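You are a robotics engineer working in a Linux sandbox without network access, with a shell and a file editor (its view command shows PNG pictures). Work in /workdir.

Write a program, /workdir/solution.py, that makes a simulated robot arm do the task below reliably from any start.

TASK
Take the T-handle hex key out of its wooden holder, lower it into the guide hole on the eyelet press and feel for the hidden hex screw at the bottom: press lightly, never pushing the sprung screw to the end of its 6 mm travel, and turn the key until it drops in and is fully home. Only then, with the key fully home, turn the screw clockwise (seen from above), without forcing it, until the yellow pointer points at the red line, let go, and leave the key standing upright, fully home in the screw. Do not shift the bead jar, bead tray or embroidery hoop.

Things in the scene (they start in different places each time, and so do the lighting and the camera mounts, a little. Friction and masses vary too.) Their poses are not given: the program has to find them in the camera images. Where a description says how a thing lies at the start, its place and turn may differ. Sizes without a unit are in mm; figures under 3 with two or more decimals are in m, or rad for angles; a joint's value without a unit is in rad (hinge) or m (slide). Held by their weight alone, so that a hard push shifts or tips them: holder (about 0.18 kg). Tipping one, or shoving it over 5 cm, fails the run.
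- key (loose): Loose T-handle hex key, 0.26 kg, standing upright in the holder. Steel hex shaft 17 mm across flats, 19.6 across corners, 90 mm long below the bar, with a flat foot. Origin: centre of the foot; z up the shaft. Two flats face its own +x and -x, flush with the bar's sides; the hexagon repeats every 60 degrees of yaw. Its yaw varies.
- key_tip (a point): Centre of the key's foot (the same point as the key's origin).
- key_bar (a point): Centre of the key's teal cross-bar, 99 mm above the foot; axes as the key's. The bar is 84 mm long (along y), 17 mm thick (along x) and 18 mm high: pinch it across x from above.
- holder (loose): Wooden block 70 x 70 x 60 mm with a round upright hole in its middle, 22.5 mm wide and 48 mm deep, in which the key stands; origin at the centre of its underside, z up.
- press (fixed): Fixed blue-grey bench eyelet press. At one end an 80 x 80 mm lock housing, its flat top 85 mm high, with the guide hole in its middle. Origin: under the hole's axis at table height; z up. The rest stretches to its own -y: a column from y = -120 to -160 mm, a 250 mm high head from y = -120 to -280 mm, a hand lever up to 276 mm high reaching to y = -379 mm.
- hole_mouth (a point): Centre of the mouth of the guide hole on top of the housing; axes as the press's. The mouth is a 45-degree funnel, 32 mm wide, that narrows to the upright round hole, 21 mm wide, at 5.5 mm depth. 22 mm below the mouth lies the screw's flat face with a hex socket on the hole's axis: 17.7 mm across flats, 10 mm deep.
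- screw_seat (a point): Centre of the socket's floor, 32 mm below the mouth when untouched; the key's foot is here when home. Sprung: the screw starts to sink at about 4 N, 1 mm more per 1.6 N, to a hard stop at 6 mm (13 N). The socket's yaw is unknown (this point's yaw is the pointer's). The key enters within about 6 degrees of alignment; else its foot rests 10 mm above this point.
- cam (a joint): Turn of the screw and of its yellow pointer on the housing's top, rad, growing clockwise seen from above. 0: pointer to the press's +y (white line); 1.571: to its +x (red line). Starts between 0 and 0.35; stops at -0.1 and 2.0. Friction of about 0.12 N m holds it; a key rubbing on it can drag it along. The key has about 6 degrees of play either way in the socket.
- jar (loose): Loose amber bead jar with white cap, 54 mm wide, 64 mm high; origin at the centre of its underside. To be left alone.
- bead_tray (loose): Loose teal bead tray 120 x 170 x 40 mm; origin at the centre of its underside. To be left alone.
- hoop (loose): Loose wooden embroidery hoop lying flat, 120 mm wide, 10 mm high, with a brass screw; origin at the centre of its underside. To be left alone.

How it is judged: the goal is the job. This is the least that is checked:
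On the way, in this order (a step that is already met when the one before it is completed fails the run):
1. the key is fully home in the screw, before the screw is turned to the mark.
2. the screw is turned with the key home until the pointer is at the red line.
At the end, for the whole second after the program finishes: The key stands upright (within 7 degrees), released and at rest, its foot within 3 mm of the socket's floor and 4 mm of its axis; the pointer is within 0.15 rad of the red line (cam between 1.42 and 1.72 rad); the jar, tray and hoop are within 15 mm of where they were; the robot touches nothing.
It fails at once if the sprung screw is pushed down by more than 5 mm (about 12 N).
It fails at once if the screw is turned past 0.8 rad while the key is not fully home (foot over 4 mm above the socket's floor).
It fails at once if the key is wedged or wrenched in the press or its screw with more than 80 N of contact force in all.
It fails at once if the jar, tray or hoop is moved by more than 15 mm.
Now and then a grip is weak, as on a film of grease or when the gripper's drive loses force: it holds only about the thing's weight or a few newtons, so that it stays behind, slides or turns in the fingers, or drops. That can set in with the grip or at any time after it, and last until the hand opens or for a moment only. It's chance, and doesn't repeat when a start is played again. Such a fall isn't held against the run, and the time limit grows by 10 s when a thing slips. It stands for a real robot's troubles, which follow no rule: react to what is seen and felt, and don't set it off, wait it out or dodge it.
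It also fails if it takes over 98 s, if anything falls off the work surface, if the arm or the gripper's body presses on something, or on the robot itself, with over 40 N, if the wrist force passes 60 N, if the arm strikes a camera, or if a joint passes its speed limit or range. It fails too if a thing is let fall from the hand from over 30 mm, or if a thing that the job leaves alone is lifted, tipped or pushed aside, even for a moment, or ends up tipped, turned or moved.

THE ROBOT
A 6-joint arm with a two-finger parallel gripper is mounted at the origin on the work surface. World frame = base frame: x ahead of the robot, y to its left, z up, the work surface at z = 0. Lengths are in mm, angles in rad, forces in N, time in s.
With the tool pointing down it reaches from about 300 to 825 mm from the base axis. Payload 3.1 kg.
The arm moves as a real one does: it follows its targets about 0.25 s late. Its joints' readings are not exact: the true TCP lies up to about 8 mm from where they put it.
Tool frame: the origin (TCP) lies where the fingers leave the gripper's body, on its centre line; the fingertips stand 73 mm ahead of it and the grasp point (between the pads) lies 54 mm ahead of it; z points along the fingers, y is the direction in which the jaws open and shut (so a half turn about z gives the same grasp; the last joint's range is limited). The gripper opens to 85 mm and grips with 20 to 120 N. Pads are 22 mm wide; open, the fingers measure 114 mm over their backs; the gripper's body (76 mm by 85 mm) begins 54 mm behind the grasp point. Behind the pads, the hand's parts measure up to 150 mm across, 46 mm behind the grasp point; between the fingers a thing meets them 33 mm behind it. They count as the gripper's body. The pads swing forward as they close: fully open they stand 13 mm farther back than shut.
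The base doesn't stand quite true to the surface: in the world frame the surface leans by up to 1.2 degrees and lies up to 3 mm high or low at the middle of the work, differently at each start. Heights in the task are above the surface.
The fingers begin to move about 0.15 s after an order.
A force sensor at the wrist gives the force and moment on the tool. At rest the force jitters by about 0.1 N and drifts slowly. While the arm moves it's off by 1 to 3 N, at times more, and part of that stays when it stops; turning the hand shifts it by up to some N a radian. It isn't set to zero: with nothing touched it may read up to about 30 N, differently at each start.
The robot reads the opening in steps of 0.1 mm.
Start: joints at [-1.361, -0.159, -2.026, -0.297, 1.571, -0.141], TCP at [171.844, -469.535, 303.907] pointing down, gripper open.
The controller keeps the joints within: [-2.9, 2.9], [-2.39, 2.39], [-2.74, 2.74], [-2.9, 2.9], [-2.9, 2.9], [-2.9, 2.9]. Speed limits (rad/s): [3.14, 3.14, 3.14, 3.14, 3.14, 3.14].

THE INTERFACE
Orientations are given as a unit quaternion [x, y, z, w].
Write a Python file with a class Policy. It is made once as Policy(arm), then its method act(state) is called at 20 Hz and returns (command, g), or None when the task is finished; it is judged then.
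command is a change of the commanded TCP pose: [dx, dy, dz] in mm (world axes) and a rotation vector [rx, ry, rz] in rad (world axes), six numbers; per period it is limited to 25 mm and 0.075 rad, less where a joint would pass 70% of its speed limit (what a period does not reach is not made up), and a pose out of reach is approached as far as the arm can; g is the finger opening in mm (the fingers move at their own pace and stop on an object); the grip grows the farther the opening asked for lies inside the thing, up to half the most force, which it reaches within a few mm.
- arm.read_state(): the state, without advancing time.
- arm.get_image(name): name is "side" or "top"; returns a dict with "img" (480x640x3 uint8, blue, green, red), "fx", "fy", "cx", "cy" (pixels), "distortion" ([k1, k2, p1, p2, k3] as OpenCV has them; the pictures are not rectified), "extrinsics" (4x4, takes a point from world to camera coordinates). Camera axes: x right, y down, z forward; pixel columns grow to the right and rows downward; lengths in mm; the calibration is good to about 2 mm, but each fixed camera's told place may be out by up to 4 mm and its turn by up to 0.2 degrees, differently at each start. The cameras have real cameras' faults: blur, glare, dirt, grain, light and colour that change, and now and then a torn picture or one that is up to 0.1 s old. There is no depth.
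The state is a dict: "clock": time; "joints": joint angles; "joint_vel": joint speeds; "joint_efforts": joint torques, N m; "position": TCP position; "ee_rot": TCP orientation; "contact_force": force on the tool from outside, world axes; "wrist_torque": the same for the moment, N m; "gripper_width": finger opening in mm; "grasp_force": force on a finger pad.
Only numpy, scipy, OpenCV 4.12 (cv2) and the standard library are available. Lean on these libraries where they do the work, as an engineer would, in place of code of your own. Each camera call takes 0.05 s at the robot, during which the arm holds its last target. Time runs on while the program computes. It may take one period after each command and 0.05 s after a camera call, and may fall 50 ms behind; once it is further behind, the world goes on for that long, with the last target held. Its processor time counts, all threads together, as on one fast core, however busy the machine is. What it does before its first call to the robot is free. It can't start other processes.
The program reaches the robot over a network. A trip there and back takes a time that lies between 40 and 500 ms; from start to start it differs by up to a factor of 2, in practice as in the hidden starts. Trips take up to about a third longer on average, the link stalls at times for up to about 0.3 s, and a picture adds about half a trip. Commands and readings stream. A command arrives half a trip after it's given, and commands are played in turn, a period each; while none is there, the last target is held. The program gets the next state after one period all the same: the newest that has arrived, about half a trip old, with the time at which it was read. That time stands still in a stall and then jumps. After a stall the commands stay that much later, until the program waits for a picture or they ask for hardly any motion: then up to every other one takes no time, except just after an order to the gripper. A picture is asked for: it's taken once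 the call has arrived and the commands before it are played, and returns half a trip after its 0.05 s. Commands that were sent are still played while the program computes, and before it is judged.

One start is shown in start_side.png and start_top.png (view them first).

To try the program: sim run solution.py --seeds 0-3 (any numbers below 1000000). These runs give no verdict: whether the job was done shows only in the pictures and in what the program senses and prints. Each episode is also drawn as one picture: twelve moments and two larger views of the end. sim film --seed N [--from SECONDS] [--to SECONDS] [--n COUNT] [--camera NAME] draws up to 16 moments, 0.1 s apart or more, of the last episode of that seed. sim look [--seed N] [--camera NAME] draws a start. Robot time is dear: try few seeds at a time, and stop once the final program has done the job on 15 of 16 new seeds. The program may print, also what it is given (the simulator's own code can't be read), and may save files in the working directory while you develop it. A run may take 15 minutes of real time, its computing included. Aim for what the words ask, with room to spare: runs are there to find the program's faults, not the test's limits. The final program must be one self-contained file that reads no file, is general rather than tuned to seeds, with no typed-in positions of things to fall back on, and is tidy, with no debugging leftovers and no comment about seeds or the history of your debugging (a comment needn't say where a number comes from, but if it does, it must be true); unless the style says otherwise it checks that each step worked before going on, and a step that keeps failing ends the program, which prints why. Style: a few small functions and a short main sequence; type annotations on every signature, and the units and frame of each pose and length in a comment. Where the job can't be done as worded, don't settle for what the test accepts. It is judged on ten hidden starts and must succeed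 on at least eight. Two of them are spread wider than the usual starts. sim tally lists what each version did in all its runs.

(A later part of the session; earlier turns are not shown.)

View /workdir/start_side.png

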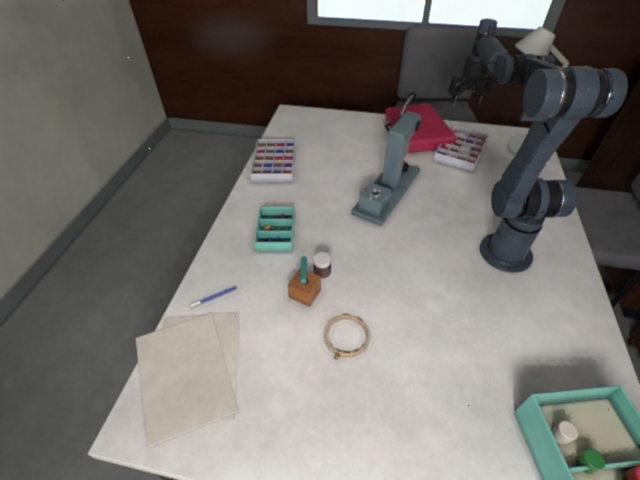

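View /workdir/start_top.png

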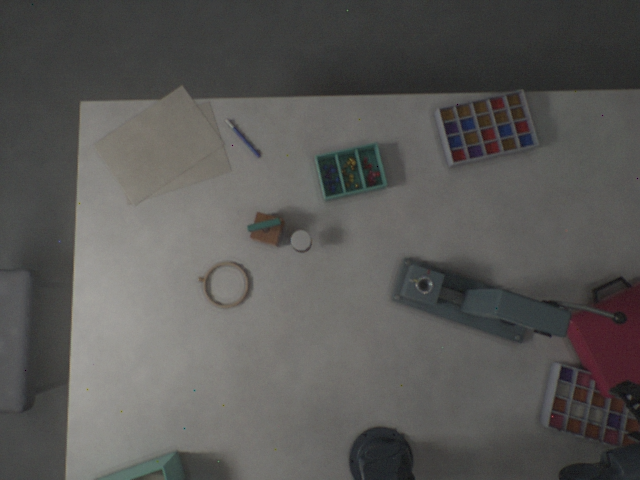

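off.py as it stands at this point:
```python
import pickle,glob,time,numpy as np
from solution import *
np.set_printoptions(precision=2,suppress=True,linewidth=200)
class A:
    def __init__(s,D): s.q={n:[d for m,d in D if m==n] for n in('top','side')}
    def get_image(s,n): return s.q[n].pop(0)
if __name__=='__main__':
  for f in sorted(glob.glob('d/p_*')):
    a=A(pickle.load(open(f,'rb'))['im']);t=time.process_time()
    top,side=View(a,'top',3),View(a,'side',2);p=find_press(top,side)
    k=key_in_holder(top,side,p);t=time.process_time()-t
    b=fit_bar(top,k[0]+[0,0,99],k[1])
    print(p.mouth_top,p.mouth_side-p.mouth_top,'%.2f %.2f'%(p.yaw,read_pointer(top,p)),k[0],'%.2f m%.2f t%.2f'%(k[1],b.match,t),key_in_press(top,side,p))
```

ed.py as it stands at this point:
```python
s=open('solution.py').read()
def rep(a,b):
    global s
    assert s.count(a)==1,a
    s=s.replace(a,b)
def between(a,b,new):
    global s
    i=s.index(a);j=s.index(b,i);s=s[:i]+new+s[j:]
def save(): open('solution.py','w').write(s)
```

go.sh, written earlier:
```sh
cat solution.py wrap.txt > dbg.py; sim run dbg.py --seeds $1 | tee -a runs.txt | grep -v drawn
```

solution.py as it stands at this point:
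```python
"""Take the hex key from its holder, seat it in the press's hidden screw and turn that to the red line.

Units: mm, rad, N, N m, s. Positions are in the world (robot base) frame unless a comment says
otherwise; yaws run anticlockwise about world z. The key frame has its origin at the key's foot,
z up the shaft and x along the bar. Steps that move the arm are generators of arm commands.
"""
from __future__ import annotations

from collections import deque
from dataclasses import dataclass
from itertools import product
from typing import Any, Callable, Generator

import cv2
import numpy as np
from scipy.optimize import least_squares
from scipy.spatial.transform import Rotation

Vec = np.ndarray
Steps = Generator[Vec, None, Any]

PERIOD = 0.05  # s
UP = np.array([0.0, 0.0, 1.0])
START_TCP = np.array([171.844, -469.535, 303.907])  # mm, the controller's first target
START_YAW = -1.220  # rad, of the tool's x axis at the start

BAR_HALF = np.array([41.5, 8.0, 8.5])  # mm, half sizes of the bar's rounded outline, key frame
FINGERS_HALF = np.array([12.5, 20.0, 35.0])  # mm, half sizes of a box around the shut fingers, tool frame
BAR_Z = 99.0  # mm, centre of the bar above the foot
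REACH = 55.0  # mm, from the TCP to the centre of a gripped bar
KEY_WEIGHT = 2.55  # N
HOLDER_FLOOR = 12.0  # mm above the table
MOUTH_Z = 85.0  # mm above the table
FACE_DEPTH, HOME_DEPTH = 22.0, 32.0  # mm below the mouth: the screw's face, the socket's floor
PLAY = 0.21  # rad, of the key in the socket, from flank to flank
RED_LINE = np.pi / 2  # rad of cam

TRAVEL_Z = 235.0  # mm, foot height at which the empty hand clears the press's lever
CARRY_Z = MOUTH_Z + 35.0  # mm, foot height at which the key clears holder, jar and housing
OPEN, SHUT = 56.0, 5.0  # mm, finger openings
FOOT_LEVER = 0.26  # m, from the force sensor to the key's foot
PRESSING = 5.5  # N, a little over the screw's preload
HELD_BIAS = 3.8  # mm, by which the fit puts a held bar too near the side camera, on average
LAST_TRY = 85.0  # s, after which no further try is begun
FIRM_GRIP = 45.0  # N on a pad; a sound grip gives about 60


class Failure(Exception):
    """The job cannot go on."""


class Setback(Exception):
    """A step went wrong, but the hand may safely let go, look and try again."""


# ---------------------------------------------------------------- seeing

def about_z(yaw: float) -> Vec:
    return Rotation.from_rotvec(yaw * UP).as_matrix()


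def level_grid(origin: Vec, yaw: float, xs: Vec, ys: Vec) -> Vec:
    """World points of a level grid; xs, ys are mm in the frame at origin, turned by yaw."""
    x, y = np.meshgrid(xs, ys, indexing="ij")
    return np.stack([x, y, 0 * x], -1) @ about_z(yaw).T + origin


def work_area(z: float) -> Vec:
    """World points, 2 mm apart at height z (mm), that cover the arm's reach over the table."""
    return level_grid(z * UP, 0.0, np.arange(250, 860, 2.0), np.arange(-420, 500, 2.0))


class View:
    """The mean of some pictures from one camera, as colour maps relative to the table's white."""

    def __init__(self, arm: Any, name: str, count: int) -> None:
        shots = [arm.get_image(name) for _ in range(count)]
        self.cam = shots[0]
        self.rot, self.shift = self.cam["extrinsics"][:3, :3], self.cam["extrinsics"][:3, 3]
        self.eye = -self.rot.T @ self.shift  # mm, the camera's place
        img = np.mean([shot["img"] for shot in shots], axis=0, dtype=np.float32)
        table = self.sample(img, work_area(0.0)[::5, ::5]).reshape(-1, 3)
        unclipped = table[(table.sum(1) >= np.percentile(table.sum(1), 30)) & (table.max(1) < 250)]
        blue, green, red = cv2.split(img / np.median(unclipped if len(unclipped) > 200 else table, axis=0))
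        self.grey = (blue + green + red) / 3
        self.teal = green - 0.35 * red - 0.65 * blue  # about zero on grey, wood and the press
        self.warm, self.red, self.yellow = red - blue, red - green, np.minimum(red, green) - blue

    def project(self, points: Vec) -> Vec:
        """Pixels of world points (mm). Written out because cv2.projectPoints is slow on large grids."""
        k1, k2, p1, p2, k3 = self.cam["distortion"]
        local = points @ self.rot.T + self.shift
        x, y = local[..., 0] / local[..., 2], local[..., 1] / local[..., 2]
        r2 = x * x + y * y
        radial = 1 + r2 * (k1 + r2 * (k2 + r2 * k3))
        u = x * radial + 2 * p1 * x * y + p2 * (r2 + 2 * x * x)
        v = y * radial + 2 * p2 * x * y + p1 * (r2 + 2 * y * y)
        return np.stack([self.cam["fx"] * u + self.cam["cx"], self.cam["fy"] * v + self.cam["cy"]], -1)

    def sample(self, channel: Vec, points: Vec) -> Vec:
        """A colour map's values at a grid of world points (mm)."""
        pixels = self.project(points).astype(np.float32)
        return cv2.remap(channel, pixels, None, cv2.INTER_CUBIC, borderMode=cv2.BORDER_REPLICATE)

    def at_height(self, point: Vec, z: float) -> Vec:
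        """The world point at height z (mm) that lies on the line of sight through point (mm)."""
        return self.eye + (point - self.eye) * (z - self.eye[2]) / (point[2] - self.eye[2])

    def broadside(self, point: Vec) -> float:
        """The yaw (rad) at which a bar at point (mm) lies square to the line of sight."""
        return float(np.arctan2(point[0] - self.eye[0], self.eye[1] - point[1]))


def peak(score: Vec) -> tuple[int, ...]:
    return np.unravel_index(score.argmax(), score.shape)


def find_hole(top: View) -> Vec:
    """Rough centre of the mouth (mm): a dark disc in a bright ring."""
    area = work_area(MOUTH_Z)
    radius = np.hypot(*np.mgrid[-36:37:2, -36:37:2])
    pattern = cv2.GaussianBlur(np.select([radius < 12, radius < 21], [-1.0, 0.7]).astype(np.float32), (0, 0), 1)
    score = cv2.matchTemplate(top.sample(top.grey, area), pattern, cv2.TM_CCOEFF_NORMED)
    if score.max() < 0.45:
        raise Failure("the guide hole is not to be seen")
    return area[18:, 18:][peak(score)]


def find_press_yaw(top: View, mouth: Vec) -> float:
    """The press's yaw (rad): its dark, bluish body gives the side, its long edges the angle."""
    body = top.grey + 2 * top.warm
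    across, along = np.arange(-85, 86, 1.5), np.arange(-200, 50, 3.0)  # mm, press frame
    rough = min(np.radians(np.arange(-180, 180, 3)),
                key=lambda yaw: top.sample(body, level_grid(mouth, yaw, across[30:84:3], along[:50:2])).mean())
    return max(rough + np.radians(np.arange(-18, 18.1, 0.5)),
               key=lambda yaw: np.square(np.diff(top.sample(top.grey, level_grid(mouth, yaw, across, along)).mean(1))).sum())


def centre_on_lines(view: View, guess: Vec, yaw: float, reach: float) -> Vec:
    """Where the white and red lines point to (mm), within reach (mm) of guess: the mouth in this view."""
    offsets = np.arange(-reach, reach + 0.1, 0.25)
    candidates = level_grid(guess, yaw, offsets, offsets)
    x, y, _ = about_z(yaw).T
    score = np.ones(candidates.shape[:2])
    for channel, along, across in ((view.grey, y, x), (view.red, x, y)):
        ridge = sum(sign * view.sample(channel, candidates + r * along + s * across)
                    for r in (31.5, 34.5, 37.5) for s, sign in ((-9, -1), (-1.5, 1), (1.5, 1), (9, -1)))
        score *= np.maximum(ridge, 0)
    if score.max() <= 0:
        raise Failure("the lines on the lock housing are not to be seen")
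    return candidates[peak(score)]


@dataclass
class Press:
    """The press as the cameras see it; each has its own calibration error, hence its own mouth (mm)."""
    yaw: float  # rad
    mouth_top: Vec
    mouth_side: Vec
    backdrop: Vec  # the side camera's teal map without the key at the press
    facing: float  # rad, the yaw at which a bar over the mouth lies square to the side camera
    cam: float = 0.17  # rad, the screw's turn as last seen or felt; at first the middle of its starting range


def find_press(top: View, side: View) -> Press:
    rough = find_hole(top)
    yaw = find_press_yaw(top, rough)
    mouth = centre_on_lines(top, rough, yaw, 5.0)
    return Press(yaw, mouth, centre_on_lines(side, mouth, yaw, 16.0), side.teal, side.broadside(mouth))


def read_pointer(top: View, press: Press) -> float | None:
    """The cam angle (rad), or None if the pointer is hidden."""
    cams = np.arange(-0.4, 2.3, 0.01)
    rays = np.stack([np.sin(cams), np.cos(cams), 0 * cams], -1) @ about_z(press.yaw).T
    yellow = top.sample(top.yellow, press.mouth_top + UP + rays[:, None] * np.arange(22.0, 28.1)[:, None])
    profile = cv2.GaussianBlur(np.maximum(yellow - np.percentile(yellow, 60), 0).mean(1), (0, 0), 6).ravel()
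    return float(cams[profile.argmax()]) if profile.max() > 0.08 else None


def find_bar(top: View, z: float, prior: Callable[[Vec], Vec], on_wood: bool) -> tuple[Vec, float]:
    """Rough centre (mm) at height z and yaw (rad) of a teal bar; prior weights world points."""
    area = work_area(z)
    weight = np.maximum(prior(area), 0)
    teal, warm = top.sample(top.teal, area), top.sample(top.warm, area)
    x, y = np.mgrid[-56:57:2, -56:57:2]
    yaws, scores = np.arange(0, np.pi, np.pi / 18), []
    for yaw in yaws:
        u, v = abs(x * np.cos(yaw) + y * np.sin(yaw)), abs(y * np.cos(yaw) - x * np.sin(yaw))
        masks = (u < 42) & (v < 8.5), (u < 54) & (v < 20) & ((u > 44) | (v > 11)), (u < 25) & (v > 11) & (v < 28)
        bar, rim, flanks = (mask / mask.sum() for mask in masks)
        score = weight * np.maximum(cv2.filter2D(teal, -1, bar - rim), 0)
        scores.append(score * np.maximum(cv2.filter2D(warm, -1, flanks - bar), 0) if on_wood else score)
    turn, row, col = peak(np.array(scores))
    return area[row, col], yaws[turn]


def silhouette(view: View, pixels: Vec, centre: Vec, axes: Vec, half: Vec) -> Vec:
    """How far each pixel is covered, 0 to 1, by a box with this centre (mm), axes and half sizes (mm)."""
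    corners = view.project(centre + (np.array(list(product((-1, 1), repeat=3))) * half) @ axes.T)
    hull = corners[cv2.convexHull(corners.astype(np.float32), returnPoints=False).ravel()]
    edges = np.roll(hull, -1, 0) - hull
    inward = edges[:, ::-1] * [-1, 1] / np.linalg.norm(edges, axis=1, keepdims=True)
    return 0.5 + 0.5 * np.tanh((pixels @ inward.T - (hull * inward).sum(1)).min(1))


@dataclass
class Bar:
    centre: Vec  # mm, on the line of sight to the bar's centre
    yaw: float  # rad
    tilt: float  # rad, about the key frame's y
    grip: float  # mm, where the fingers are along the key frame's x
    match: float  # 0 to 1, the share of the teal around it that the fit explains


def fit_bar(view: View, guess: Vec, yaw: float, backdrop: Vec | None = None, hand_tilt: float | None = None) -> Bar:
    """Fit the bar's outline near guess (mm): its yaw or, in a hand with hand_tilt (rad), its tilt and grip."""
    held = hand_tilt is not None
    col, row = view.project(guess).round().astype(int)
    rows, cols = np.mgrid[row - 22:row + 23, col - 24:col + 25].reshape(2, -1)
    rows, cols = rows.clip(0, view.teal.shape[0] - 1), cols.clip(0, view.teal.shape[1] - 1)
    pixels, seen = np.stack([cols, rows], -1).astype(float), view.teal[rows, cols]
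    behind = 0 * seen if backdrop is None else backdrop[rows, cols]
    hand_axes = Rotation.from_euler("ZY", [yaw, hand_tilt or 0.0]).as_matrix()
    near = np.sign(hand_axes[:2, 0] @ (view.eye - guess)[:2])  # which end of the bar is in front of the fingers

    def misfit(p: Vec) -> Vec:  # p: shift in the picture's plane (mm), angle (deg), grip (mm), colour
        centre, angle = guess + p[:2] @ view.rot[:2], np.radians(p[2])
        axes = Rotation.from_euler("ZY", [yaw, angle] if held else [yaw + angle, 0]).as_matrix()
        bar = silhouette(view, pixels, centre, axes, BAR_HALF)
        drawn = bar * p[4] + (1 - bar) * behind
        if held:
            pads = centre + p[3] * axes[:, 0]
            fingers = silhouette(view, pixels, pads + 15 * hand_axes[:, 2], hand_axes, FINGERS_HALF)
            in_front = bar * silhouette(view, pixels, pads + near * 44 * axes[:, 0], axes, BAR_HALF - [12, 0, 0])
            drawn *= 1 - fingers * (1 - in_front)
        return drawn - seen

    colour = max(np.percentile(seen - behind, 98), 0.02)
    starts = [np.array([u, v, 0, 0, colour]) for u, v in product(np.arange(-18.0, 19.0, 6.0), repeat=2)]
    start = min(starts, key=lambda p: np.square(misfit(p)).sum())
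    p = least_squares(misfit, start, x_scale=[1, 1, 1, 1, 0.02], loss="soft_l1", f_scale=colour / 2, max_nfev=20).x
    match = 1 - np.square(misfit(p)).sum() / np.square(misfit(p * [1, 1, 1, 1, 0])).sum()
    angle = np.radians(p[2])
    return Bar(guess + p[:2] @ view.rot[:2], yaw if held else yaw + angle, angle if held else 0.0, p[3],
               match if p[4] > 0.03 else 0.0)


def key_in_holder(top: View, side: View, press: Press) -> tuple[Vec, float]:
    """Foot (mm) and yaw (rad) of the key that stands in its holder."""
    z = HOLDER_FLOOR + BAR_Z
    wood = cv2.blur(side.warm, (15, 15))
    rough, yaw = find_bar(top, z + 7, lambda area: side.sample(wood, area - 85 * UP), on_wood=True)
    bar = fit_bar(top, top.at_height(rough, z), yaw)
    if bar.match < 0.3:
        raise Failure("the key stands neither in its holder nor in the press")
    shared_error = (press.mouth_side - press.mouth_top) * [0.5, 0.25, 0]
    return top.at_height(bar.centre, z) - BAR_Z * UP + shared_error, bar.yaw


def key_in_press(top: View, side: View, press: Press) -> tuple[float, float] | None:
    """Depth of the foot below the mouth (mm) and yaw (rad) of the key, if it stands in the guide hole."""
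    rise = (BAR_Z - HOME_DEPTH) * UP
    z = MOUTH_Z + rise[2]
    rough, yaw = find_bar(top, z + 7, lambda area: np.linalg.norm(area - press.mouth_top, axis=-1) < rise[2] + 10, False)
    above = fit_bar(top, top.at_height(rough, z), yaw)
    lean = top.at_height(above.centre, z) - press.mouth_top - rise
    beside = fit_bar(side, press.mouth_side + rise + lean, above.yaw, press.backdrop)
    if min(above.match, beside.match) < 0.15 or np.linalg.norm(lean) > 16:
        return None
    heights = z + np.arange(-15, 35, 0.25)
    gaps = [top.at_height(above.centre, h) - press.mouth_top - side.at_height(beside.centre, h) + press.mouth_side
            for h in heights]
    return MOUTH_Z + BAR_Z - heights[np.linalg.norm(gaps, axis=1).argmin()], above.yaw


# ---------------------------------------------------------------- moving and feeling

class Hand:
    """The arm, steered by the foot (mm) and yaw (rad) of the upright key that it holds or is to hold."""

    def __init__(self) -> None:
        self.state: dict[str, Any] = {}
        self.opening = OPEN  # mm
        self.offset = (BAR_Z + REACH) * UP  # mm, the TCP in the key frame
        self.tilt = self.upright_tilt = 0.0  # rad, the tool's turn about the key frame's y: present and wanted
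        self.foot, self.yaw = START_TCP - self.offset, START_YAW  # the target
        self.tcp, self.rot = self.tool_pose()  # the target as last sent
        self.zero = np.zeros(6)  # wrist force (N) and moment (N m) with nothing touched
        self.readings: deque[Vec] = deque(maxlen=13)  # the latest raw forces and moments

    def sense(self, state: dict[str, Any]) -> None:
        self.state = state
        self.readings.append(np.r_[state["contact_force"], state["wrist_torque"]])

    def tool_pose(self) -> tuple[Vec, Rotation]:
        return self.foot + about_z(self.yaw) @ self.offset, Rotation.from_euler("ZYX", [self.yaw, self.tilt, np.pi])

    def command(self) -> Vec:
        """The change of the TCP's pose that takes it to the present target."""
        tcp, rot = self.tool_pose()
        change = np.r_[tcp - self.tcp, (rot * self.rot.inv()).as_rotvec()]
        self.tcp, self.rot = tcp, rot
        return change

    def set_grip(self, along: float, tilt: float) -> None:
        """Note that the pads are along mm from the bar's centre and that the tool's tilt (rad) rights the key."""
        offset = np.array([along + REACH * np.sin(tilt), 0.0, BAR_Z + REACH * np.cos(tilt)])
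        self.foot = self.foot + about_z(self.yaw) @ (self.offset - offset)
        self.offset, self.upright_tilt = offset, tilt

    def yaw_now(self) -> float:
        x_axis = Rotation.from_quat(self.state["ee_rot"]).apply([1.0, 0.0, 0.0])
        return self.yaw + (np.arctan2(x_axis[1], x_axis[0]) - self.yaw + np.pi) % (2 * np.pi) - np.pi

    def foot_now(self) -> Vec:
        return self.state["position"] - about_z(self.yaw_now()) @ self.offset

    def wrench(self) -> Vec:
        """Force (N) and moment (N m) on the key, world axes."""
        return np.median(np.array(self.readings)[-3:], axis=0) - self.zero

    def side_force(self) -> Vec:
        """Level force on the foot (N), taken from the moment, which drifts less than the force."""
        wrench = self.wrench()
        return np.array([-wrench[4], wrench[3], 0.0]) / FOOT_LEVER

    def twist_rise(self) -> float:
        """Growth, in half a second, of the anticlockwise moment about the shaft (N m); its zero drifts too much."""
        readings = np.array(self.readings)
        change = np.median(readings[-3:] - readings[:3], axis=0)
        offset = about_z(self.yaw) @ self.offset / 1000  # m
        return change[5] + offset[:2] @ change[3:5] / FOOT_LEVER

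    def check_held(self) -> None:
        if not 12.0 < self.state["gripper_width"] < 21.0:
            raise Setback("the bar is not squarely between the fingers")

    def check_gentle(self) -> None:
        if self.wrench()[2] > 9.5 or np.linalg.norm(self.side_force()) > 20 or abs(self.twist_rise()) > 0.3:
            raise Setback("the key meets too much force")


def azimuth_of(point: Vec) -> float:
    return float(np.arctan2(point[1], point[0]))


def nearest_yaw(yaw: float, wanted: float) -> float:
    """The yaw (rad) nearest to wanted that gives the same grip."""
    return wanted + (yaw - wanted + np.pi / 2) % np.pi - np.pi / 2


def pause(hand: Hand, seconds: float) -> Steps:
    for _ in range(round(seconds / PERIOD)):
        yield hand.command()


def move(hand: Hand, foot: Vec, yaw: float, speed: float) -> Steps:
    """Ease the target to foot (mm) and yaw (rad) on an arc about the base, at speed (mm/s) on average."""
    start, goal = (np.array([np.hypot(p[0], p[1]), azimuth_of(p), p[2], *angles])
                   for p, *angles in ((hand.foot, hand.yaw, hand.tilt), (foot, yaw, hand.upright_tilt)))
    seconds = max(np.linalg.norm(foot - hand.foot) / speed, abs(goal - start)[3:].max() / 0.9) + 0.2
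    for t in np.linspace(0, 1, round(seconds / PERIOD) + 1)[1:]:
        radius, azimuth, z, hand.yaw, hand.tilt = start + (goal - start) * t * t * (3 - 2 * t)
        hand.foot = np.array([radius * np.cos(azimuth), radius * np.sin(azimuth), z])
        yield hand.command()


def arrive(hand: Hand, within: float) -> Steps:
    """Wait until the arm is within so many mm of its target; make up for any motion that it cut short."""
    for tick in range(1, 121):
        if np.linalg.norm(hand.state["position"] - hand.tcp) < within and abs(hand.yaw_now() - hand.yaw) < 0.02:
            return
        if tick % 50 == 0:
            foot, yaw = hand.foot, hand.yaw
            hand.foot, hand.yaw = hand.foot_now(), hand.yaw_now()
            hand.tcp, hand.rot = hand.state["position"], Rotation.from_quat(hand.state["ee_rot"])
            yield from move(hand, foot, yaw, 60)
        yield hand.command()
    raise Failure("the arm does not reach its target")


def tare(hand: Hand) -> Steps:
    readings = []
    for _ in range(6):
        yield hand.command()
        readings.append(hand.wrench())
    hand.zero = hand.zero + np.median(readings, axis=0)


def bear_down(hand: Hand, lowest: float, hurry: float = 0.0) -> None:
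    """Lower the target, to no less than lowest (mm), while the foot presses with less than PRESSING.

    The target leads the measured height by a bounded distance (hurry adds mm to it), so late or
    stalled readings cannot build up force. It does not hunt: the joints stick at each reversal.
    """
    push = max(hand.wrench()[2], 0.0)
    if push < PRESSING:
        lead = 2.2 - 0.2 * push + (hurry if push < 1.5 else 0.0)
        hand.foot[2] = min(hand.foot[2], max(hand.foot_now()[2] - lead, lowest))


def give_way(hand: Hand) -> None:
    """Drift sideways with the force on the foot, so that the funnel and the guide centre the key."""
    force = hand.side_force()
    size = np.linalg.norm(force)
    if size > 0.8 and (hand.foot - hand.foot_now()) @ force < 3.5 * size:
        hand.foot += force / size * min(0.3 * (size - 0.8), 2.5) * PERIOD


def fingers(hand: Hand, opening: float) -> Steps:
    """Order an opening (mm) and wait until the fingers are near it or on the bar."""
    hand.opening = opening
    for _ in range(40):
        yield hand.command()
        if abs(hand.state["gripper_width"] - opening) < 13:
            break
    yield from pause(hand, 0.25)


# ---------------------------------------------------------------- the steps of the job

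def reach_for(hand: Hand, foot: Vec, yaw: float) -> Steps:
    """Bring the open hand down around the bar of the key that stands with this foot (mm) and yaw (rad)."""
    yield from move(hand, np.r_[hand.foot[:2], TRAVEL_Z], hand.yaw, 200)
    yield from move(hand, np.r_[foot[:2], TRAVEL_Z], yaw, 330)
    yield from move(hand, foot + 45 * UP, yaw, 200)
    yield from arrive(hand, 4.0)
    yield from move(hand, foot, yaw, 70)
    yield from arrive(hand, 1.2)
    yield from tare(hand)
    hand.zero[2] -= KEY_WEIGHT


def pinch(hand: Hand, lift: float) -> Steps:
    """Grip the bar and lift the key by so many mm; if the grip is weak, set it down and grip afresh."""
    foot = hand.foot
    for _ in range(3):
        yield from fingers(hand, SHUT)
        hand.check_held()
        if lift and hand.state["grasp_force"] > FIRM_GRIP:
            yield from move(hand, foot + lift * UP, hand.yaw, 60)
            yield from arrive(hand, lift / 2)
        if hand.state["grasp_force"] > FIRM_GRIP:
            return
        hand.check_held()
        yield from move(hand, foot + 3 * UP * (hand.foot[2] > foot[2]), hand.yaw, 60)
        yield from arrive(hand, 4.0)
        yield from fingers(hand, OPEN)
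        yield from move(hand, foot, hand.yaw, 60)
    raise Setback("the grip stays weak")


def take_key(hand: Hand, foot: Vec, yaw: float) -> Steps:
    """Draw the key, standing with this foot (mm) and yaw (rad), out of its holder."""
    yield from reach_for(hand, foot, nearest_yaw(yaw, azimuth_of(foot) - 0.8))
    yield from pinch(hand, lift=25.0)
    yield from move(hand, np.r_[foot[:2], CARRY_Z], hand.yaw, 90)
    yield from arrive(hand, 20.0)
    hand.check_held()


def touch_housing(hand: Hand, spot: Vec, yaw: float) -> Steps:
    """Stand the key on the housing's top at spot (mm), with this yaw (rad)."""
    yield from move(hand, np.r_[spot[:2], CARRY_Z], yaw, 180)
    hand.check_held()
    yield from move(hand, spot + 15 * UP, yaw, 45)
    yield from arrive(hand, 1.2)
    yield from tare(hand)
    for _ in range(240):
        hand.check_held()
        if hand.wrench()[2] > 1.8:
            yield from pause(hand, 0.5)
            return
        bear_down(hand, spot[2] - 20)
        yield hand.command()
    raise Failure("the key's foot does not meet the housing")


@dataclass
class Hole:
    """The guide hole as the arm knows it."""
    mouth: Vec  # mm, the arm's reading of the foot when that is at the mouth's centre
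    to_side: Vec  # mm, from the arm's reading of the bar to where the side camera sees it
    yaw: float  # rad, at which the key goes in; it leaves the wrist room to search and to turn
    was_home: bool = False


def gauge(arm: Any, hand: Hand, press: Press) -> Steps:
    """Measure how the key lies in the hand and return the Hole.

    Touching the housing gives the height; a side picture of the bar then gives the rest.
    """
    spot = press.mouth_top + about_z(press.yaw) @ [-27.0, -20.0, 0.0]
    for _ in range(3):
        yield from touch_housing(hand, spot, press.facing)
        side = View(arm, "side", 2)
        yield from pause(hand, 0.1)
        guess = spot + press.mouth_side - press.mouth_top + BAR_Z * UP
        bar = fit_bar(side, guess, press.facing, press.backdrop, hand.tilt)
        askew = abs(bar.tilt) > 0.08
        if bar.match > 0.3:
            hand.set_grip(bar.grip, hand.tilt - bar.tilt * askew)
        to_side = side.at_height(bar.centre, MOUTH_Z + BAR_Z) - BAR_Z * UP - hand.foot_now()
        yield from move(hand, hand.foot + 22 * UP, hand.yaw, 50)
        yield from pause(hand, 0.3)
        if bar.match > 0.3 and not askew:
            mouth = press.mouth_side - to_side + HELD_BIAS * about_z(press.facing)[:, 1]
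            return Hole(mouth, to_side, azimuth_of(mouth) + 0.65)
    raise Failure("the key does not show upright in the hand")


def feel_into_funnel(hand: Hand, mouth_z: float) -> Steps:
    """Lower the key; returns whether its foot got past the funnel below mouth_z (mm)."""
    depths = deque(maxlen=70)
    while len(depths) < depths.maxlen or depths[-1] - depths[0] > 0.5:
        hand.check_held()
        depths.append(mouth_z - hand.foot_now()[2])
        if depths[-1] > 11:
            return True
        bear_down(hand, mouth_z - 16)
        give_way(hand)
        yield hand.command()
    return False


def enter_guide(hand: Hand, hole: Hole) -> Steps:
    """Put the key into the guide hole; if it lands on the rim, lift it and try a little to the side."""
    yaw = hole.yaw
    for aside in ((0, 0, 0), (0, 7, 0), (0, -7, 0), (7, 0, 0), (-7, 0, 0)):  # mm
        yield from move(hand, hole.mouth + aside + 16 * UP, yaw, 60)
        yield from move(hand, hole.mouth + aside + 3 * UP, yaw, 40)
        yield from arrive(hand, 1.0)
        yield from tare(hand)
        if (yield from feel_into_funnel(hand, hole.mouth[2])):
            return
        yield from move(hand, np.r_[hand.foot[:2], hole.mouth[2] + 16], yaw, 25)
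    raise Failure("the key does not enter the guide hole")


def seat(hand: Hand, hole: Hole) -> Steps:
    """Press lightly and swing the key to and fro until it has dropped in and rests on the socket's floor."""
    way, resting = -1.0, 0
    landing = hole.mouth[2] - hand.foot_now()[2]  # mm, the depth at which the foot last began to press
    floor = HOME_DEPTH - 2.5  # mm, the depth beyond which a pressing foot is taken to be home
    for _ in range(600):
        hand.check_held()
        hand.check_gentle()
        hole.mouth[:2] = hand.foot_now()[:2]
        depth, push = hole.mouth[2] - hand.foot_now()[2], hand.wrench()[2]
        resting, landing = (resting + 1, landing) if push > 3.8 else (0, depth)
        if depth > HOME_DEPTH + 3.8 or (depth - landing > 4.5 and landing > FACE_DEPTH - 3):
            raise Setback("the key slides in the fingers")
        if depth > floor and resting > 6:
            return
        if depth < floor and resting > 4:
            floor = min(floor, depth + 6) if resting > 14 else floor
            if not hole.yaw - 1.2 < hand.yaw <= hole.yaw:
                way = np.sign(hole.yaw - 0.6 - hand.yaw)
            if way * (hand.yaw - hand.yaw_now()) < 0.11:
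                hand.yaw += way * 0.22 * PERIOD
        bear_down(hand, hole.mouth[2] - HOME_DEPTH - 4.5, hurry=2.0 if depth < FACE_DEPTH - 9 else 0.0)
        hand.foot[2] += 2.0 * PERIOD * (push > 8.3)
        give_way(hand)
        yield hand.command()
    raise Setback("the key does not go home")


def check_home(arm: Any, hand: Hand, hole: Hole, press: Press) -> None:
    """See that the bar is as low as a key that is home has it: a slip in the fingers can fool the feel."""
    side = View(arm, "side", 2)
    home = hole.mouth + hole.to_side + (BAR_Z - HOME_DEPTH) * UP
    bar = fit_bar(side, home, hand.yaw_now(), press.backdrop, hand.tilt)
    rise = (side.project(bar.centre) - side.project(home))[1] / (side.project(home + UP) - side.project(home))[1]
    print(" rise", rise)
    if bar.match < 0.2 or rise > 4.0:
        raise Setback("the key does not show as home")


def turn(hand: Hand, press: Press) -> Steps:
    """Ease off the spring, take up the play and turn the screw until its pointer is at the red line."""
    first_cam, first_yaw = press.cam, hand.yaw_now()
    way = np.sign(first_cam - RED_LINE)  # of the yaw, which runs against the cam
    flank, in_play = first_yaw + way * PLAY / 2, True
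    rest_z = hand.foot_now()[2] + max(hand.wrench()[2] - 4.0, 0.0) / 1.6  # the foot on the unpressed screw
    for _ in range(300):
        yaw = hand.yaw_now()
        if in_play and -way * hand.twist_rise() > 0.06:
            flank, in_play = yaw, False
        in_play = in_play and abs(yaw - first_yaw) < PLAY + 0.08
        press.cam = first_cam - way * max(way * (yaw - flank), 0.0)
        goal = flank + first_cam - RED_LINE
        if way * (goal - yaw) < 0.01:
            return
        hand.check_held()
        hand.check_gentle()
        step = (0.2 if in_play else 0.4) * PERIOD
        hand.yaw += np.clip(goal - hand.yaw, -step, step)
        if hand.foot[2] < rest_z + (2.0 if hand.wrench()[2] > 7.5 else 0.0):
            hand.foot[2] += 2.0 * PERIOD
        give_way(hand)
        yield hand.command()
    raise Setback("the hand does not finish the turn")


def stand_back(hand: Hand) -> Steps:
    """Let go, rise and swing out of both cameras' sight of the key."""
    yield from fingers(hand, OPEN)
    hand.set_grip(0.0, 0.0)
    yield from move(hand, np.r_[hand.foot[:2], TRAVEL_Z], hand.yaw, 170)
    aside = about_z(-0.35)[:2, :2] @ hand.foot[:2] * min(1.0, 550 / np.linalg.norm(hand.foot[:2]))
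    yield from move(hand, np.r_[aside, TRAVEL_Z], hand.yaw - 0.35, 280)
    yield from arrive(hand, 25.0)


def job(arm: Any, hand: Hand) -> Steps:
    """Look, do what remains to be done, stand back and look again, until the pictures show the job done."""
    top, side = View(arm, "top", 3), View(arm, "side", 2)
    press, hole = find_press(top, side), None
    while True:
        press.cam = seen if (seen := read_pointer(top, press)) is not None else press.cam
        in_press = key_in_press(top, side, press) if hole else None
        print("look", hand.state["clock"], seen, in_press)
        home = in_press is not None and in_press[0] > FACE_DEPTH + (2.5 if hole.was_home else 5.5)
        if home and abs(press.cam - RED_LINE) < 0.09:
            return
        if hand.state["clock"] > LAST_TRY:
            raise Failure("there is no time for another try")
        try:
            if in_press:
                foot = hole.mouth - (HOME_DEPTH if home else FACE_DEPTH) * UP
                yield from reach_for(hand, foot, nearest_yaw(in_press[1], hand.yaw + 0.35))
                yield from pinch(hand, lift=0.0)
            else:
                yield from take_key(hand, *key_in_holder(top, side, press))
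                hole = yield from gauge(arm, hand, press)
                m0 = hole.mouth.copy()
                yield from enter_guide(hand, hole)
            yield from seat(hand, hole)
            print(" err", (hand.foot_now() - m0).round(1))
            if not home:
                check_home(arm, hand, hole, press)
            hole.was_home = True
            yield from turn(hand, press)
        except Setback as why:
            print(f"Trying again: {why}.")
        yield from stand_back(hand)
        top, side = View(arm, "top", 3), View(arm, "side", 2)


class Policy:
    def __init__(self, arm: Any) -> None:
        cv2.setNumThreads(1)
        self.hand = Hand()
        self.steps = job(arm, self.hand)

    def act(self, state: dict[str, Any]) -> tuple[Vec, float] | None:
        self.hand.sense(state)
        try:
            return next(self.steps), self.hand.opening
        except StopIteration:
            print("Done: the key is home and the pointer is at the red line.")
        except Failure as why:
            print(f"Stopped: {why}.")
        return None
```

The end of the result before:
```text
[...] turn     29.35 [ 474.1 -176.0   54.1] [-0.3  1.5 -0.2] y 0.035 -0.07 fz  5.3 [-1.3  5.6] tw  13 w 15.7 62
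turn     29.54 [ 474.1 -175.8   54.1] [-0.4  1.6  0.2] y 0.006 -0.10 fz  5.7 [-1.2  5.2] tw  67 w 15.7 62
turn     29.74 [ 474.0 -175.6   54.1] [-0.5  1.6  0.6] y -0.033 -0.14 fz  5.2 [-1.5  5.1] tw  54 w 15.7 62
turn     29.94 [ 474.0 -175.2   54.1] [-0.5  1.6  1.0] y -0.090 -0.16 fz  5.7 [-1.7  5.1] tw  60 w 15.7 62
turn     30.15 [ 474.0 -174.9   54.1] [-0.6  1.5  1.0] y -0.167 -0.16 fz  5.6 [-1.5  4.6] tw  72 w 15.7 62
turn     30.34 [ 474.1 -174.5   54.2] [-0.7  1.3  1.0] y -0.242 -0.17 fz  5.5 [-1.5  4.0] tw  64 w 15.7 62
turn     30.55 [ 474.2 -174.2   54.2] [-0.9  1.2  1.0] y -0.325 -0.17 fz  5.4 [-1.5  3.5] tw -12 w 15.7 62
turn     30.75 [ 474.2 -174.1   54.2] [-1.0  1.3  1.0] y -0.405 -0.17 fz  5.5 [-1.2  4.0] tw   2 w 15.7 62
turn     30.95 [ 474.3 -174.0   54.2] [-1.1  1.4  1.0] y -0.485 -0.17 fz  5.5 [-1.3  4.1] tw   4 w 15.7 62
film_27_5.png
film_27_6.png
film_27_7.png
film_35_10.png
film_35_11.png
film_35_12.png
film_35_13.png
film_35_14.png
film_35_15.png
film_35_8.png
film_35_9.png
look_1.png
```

```bash
cd /workdir; cat > cr.py <<'E'
import pickle,sys,itertools
from off import *
rows=[]
for n in sys.argv[1:]:
    L,P=pickle.load(open('d/r_%s.pk'%n,'rb'))
    G=[(k,[(c,d) for _,c,d in g]) for k,g in itertools.groupby(P,lambda x:x[0])]
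    a=A(G[0][1]);top,side=View(a,'top',3),View(a,'side',2);p=find_press(top,side);T=[]
    print(p.mouth_top,p.mouth_side,p.yaw)
    for k,g in G[:5]:
        for c,v in(('top',top),('side',side)):
            ims=[d['img'] for m,d in g if m==c]
            if not ims: continue
            im=np.mean(ims,0);q=v.project(p.mouth_top+(50 if c=='side' else 0)*UP).round().astype(int)
            cr=im[q[1]-36:q[1]+30,q[0]-26:q[0]+26];T.append(cv2.resize(cr*250/np.percentile(cr,99),None,fx=5,fy=5,interpolation=cv2.INTER_CUBIC))
    T=(T+[T[0]*0]*7)[:7];rows.append(np.hstack(T))
cv2.imwrite('m.png',np.clip(np.vstack(rows),0,255).astype(np.uint8))
E
python3 cr.py 16731111429 16779643385 16671169655
```

View /workdir/m.png

```text
[ 622.41 -130.1    85.  ] [ 615.75 -133.54   85.  ] -0.1658062789394613
[ 521.75 -156.92   85.  ] [ 525.83 -161.52   85.  ] 0.26179938779914946
[ 472.23 -180.45   85.  ] [ 480.3  -180.78   85.  ] -0.32288591161895097
```

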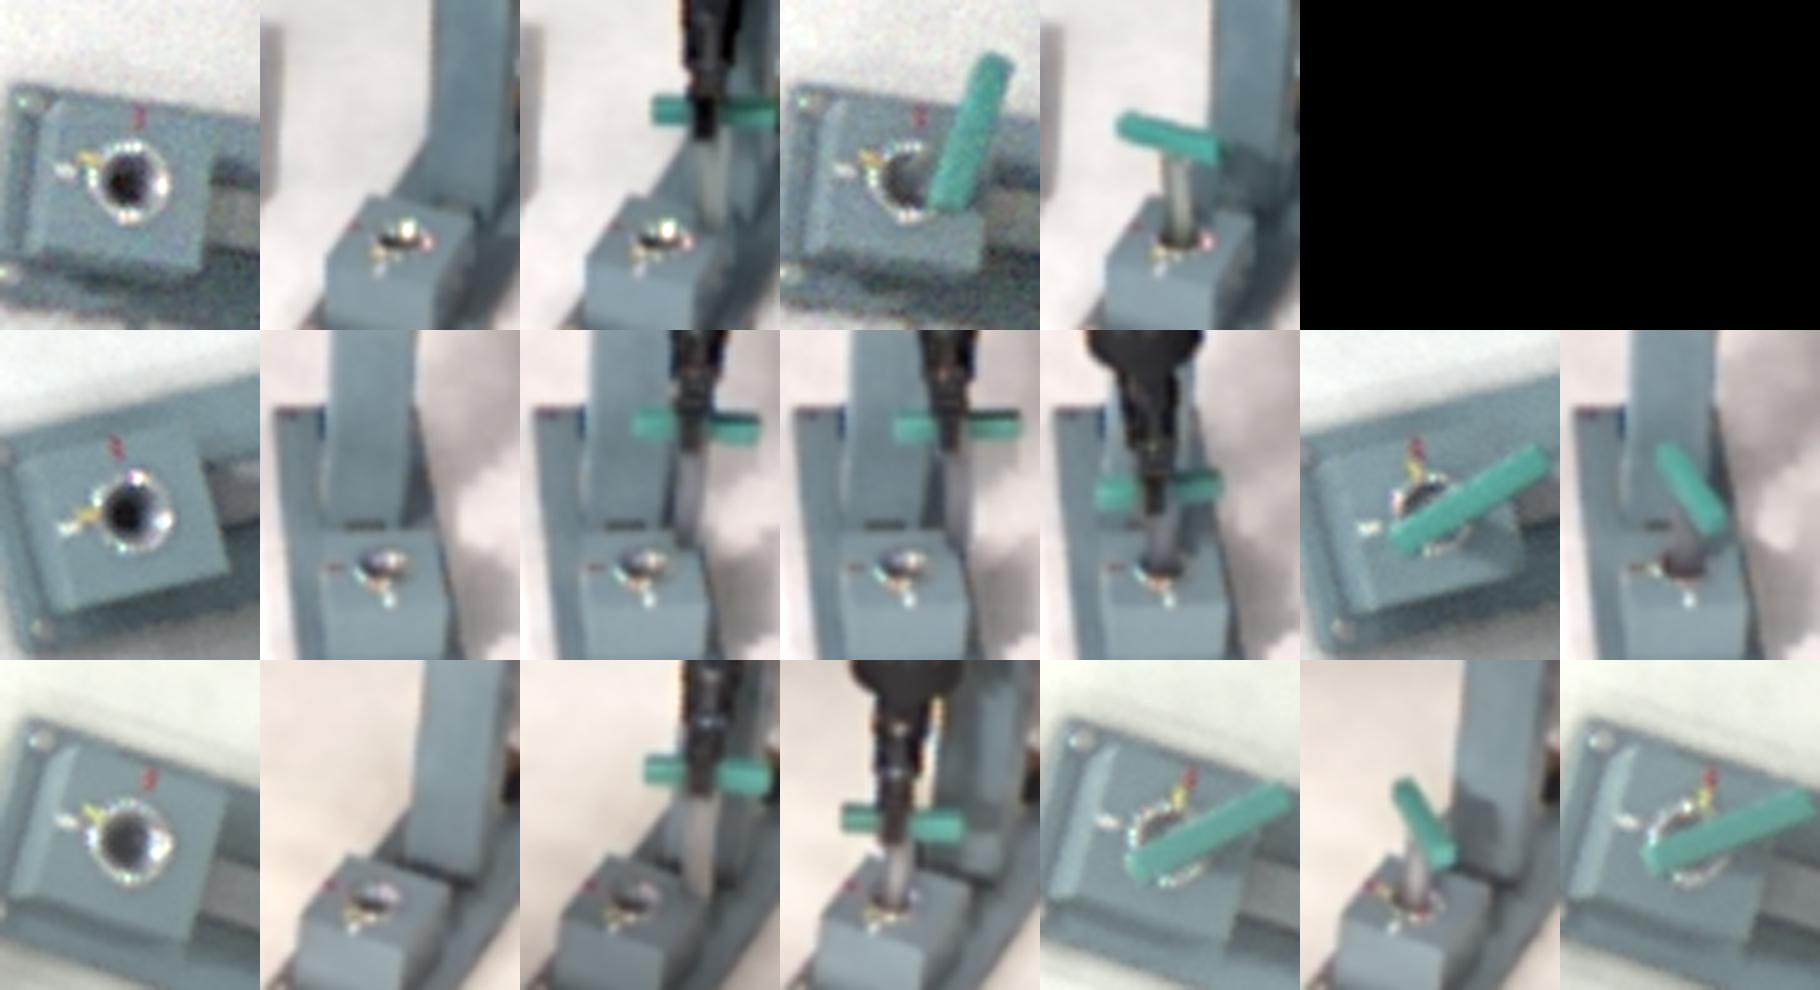

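```bash
cd /workdir; cat > cp.py <<'E'
import pickle,glob,sys,numpy as np
np.set_printoptions(precision=2,suppress=True,linewidth=200,sign=' ',floatmode='fixed')
for fn in (['d/r_%s.pk'%a for a in sys.argv[1:]] or sorted(glob.glob('d/r_*'))):
    L,_=pickle.load(open(fn,'rb'))
    W=np.array([l['w'] for l in L]);C=np.c_[W[:,0]*.26+W[:,4],W[:,1]*.26-W[:,3]]
    tu=[i for i,l in enumerate(L) if l['n'][:1]==['turn']]
    if not tu: continue
    s=tu[0];e=next(i for i in tu if L[i+1]['n'][:1]!=['turn']);r=next(i for i in range(e,len(L)) if L[i]['st']['gripper_width']>35)
    b=max(i for i in range(s) if L[i]['fn'][2]>L[s]['fn'][2]+7)
    print(fn[4:15],'seat dC',C[s-4:s].mean(0)-C[b-2:b+2].mean(0),'end C',C[e-3:e+1].mean(0)-C[r+2:r+7].mean(0),'twist %.2f'%(W[e-3:e+1,5].mean()-W[r+2:r+7,5].mean()),'F',(W[e-3:e+1].mean(0)-W[r+2:r+7].mean(0))[:3])
E
python3 cp.py
```

```text
15748354330 seat dC [ 0.06 -0.15] end C [-0.08 -0.02] twist 0.12 F [-1.80 -1.57  3.65]
15766644947 seat dC [ 0.07 -0.00] end C [ 0.16 -0.03] twist 0.13 F [-0.03 -1.04  7.06]
15798364085 seat dC [-0.03 -0.01] end C [ 0.02  0.01] twist 0.12 F [ 1.46 -0.71  2.37]
15968530462 seat dC [-0.09  0.08] end C [-0.12  0.04] twist 0.12 F [ 2.51 -0.18  2.17]
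15969148379 seat dC [-0.03  0.00] end C [-0.29 -0.06] twist 0.12 F [ 0.64 -0.81  7.02]
15997152153 seat dC [ 0.21  0.05] end C [ 0.20  0.07] twist 0.13 F [-5.07 -0.67  4.88]
16042536211 seat dC [ 0.02  0.03] end C [-0.04 -0.01] twist 0.13 F [ 0.90 -2.71  7.44]
16369394605 seat dC [ 0.15 -0.02] end C [ 0.20  0.10] twist 0.14 F [-3.05 -4.45  2.37]
16374978980 seat dC [ 0.02 -0.01] end C [-0.08 -0.02] twist 0.14 F [-5.16 -0.36  4.37]
16379907138 seat dC [ 0.01 -0.04] end C [ 0.05 -0.06] twist 0.13 F [ 0.78 -0.75  4.38]
16434583870 seat dC [ 0.03 -0.01] end C [ 0.22  0.13] twist 0.14 F [-5.98  1.70  7.50]
16439894379 seat dC [ 0.14 -0.05] end C [ 0.05  0.05] twist 0.12 F [-1.06  0.62  2.11]
16459290682 seat dC [ 0.01  0.01] end C [-0.07 -0.11] twist 0.21 F [ 6.24  3.87  2.17]
16650781202 seat dC [ 0.09 -0.13] end C [ 0.00  0.04] twist 0.13 F [-2.65  0.70  4.55]
16657424458 seat dC [ 0.12 -0.07] end C [ 0.07  0.16] twist 0.13 F [-7.53 -2.27  3.51]
16663609024 seat dC [-0.03  0.02] end C [ 0.07 -0.00] twist 0.11 F [ 3.76 -0.95  1.44]
16671169655 seat dC [ 0.01 -0.07] end C [-0.04 -0.03] twist 0.12 F [ 3.19  1.98  0.66]
16720358192 seat dC [ 0.06  0.03] end C [-0.08 -0.03] twist 0.13 F [ 1.22 -1.33  3.21]
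16752833565 seat dC [ 0.03 -0.15] end C [ 0.06  0.04] twist 0.14 F [-6.82 -0.78  5.25]
16779643385 seat dC [-0.22 -0.07] end C [-0.10  0.13] twist 0.44 F [-8.71 -9.48  5.81]
```

```bash
cd /workdir; python3 - <<'E'
from ed import *
between("def key_in_press(","# ---------------------------------------------------------------- moving",'''@dataclass
class Standing:
    """The key standing free in the guide hole."""
    depth: float  # mm, of its foot below the mouth
    yaw: float  # rad
    lean: Vec  # mm, level offset of the bar from the hole's axis


def key_in_press(top: View, side: View, press: Press) -> Standing | None:
    z = MOUTH_Z + BAR_Z - HOME_DEPTH
    rough, yaw = find_bar(top, z + 7, lambda area: np.linalg.norm((area - press.mouth_top)[..., :2], axis=-1) < 30)
    above = fit_bar(top, top.at_height(rough, z), yaw)
    guess = top.at_height(above.centre, z + 5) + press.mouth_side - press.mouth_top
    beside = fit_bar(side, guess, above.yaw, press.backdrop)
    if min(above.match, beside.match) < 0.3:
        return None
    height = min(z + np.arange(-15, 35, 0.25), key=lambda h: np.linalg.norm(
        top.at_height(above.centre, h) - press.mouth_top - side.at_height(beside.centre, h) + press.mouth_side))
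    lean = (top.at_height(above.centre, height) - press.mouth_top) * [1, 1, 0]
    depth = MOUTH_Z + BAR_Z - height
    return Standing(depth, above.yaw, lean) if np.linalg.norm(lean) < 18 and depth > FACE_DEPTH - 8 else None


''')
rep("prior: Callable[[Vec], Vec], on_wood: bool)","prior: Callable[[Vec], Vec], on_wood: bool = False)")
rep('''        self.readings: deque''','''        self.slipped = False  # whether the grip has been weak since the fingers closed
        self.readings: deque''')
rep('''        self.state = state
''','''        self.state = state
        self.slipped |= state["grasp_force"] < FIRM_GRIP
''')
between("    def twist_rise","    def check_held",'''    def twist(self, ago: int = 0) -> float:
        """Anticlockwise moment about the shaft (N m), so many periods ago; its zero drifts as the hand turns."""
        moment = self.wrench(ago)[3:]
        return moment[2] + (about_z(self.yaw) @ self.offset / 1000)[:2] @ moment[:2] / FOOT_LEVER

''')
rep('''    def wrench(self) -> Vec:
        """Force (N) and moment (N m) on the key, world axes."""
        return np.median(np.array(self.readings)[-3:], axis=0) - self.zero
''','''    def wrench(self, ago: int = 0) -> Vec:
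        """Force (N) and moment (N m) on the key, world axes, so many periods ago."""
        return np.median(np.array(self.readings)[::-1][ago:ago + 3], axis=0) - self.zero
''')
between("    def check_gentle","def azimuth_of",'''    def check_gentle(self, most_push: float) -> None:
        if self.wrench()[2] > most_push or np.linalg.norm(self.side_force()) > 18:
            raise Setback("the key meets too much force")
        if abs(self.twist() - self.twist(ago=10)) > 0.2:
            raise Setback("the key turns too stiffly")


''')
rep('''        if hand.state["grasp_force"] > FIRM_GRIP:
            return
''','''        hand.slipped = hand.state["grasp_force"] < FIRM_GRIP
        if not hand.slipped:
            return
''')
rep("askew = abs(bar.tilt) > 0.08","askew = abs(bar.tilt) > (0.08 if hand.slipped else 0.2)  # rad; shadows can feign a small tilt")
rep('''        hand.check_gentle()
        hole.mouth[:2]''','''        hand.check_gentle(most_push=10.5)
        if hand.wrench()[2] > 8.7:  # sticking joints have let the hand sink: lift off and come down anew
            yield from move(hand, np.r_[hand.foot[:2], hand.foot_now()[2] + 9], hand.yaw, 45)
            yield from pause(hand, 0.7)
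        hole.mouth[:2]''')
rep("        hand.foot[2] += 2.0 * PERIOD * (push > 8.3)\n","")
rep("    for _ in range(600):\n","    deadline = hand.state[\"clock\"] + 32\n    while hand.state[\"clock\"] < deadline:\n")
between("    flank, in_play = first_yaw","        press.cam = first_cam",'''    flank = first_yaw + way * PLAY / 2  # the yaw at which the screw begins to follow
    rest_z = hand.foot_now()[2] + max(hand.wrench()[2] - 4.0, 0.0) / 1.6  # mm, the foot on the unpressed screw
    yaws, loads = [], []
    for _ in range(300):
        yaw = hand.yaw_now()
        in_play = abs(yaw - first_yaw) < PLAY + 0.07
        if in_play:
            yaws.append(yaw)
            loads.append(-way * hand.twist())
            if max(loads) - min(loads) > 0.06:
                flank = yaws[np.argmax(np.array(loads) > max(loads) - 0.045)]
''')
rep("        hand.check_gentle()\n        step","        hand.check_gentle(most_push=9.5)\n        step")
rep('''def seat(''','''def retake_key(hand: Hand, hole: Hole, key: Standing, home: bool) -> Steps:
    """Grip the key that stands in the guide hole; if it leans along its bar, which the pads cannot right, tilt it up."""
    yaw = nearest_yaw(key.yaw, hand.yaw + PARK_SWING)
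    foot = hole.mouth - (HOME_DEPTH if home else FACE_DEPTH) * UP
    along = about_z(yaw)[:, 0]
    lean = 0.0 if home else key.lean @ along  # mm
    yield from reach_for(hand, foot + lean * along, yaw)
    yield from pinch(hand, lift=0.0)
    if not home:
        hand.set_grip(0.0, -lean / BAR_Z)
        yield from move(hand, foot + 6 * UP, yaw, 10)
        yield from pause(hand, 0.7)


def seat(''')
s_old="about_z(-0.35)"
rep("about_z(-0.35)","about_z(-PARK_SWING)");rep("hand.yaw - 0.35, 280","hand.yaw - PARK_SWING, 280")
rep("OPEN, SHUT =","PARK_SWING = 0.35  # rad about the base, which takes the arm out of the cameras' way\nOPEN, SHUT =")
rep("in_press[0] > FACE_DEPTH","in_press.depth > FACE_DEPTH")
rep("< 0.09:\n            return","< 0.075:\n            return")
between("                foot = hole.mouth - (HOME","            else:\n                yield from take_key","                yield from retake_key(hand, hole, in_press, home)\n")
rep("            hole.was_home = True\n","            hole.was_home = True\n            if hand.slipped:\n                raise Setback(\"the grip has slipped, so the key may sit askew in it\")\n")
save()
w=open('wrap.txt').read().replace("h.twist_rise() if len(h.readings)>3","h.twist()-h.twist(10) if len(h.readings)>12")
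open('wrap.txt','w').write(w)
E
cat > inj.txt <<'E'
_seat=seat;_N=[0]
def seat(hand,hole):
    _N[0]+=1
    n=0
    for c in _seat(hand,hole):
        yield c
        n+=hand.wrench()[2]>4
        if _N[0]==1 and n>8: raise Setback('test release on the face')
E
bash go.sh 13,14,11 | grep -v "fit \|printed"; cat solution.py inj.txt wrap.txt > dbg2.py; sim run dbg2.py --seeds 13,2,10 | tee -a runs.txt| grep -v "fit \|printed\|drawn"
```

```text
seed 13: ran (44.66 s, 0.57 s of it while the program computed)
  peaks (forces smoothed over 0.04 s; joint_speed as a share of its limit): {'wrist_N': 8.88, 'joint_speed': 0.31}
    look 0.0 0.34000000000000064 None
     err [  1.8  -1.  -33.4]
     rise -1.81139311348101
    look 42.3583 1.5700000000000016 Standing(depth=np.float64(33.0), yaw=np.float64(2.0326725094814586), lean=array([ 1.31557216, -0.89945318,  0.        ]))
    Done: the key is home and the pointer is at the red line.
    max fz 9.5 side 7.7 tw 0.12 q6 0.92
    seat 26.4-34.2 swing 0.41
    turn dz -1.3 0.0 fz 8.1
    log 16952511092
seed 14: ran (43.08 s, 0.48 s of it while the program computed)
  peaks (forces smoothed over 0.04 s; joint_speed as a share of its limit): {'wrist_N': 8.83, 'joint_speed': 0.33}
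    look 0.0 0.1900000000000005 None
     err [  0.3   0.4 -33.3]
     rise -0.8676000203786844
    look 40.5667 1.5600000000000018 Standing(depth=np.float64(30.25), yaw=np.float64(2.004348640249327), lean=array([-0.84452903,  2.39342802,  0.        ]))
    Done: the key is home and the pointer is at the red line.
    max fz 7.8 side 7.6 tw 0.12 q6 1.15
    seat 27.0-31.9 swing 0.22
    turn dz -1.0 1.0 fz 7.8
    log 16951086309
seed 11: ran (39.53 s, 0.41 s of it while the program computed)
  peaks (forces smoothed over 0.04 s; joint_speed as a share of its limit): {'wrist_N': 8.93, 'joint_speed': 0.46}
    look 0.0 0.3300000000000006 None
     err [ -1.2  -2.5 -33. ]
     rise -1.8247773301379038
    look 36.9333 1.5900000000000016 Standing(depth=np.float64(34.75), yaw=np.float64(1.9001201881729064), lean=array([-0.01816429,  0.302427  ,  0.        ]))
    Done: the key is home and the pointer is at the red line.
    max fz 7.6 side 6.1 tw 0.11 q6 0.97
    seat 23.3-28.4 swing 0.23
    turn dz -0.9 1.0 fz 7.6
    log 16947004356
3 run
seed 13: ran (72.65 s, 0.8 s of it while the program computed)
  peaks (forces smoothed over 0.04 s; joint_speed as a share of its limit): {'wrist_N': 9.46, 'joint_speed': 0.31}
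    look 0.0 0.34000000000000064 None
    Trying again: test release on the face.
    look 32.2833 0.34000000000000064 Standing(depth=np.float64(23.5), yaw=np.float64(0.47420971835885806), lean=array([11.77016282,  5.60785217,  0.        ]))
     err [  1.   -2.  -30.8]
     rise -1.8044145484294385
    look 70.3 1.5300000000000016 Standing(depth=np.float64(32.25), yaw=np.float64(2.028399267295544), lean=array([ 0.93867976, -0.07011894,  0.        ]))
    Done: the key is home and the pointer is at the red line.
    max fz 9.5 side 8.6 tw 0.09 q6 0.93
    seat 26.7-61.9 swing 2.17
    turn dz -0.7 0.7 fz 6.7
    log 17080601947
seed 2: ran (89.11 s, 1.18 s of it while the program computed)
  peaks (forces smoothed over 0.04 s; joint_speed as a share of its limit): {'wrist_N': 9.9, 'joint_speed': 0.5}
    look 0.0 0.26000000000000056 None
    Trying again: test release on the face.
    look 30.2333 0.25000000000000056 Standing(depth=np.float64(25.75), yaw=np.float64(0.5009376496886656), lean=array([-1.74874596, 13.39104407,  0.        ]))
     err [  1.9   0.1 -32.3]
     rise -3.1517381905852546
    Trying again: the key turns too stiffly.
    look 55.4167 None Standing(depth=np.float64(35.25), yaw=np.float64(1.9834462692157757), lean=array([ 0.55140766, -0.7685748 ,  0.        ]))
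     err [  1.7  -0.4 -33. ]
    Trying again: the key turns too stiffly.
    look 66.1417 None Standing(depth=np.float64(35.75), yaw=np.float64(2.0383714059844196), lean=array([ 0.29171002, -0.71552644,  0.        ]))
     err [  1.5  -1.1 -32.4]
    Trying again: the key turns too stiffly.
    look 76.9 None Standing(depth=np.float64(35.25), yaw=np.float64(2.045434888027387), lean=array([-0.16145282, -0.13556308,  0.        ]))
     err [  1.4  -1.8 -32.9]
    Trying again: the grip has slipped, so the key may sit askew in it.
    look 86.6 None Standing(depth=np.float64(35.5), yaw=np.float64(2.028765398943036), lean=array([ 0.48379059, -0.57702504,  0.        ]))
    Stopped: there is no time for another try.
    max fz 7.9 side 5.9 tw 0.17 q6 1.51
    seat 24.7-83.3 swing 2.17
    turn dz -1.5 1.3 fz 7.9
    WEAK 83.0083 83.35
    log 17115170917
seed 10: ran (56.28 s, 0.74 s of it while the program computed)
  peaks (forces smoothed over 0.04 s; joint_speed as a share of its limit): {'wrist_N': 8.43, 'joint_speed': 0.48}
    look 0.0 0.060000000000000386 None
    Trying again: test release on the face.
    look 29.6 0.060000000000000386 Standing(depth=np.float64(24.0), yaw=np.float64(0.40482324930481195), lean=array([-11.09541907,  -6.03580108,   0.        ]))
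     err [ -1.6  -2.  -29.8]
     rise -1.0115111287244896
    look 53.8083 1.5500000000000016 Standing(depth=np.float64(33.25), yaw=np.float64(1.375240664523898), lean=array([ 1.65893656, -1.40638206,  0.        ]))
    Done: the key is home and the pointer is at the red line.
    max fz 7.1 side 7.3 tw 0.11 q6 2.22
    seat 24.0-44.4 swing 0.65
    turn dz -1.2 0.6 fz 6.3
    log 17063366709
3 run
```

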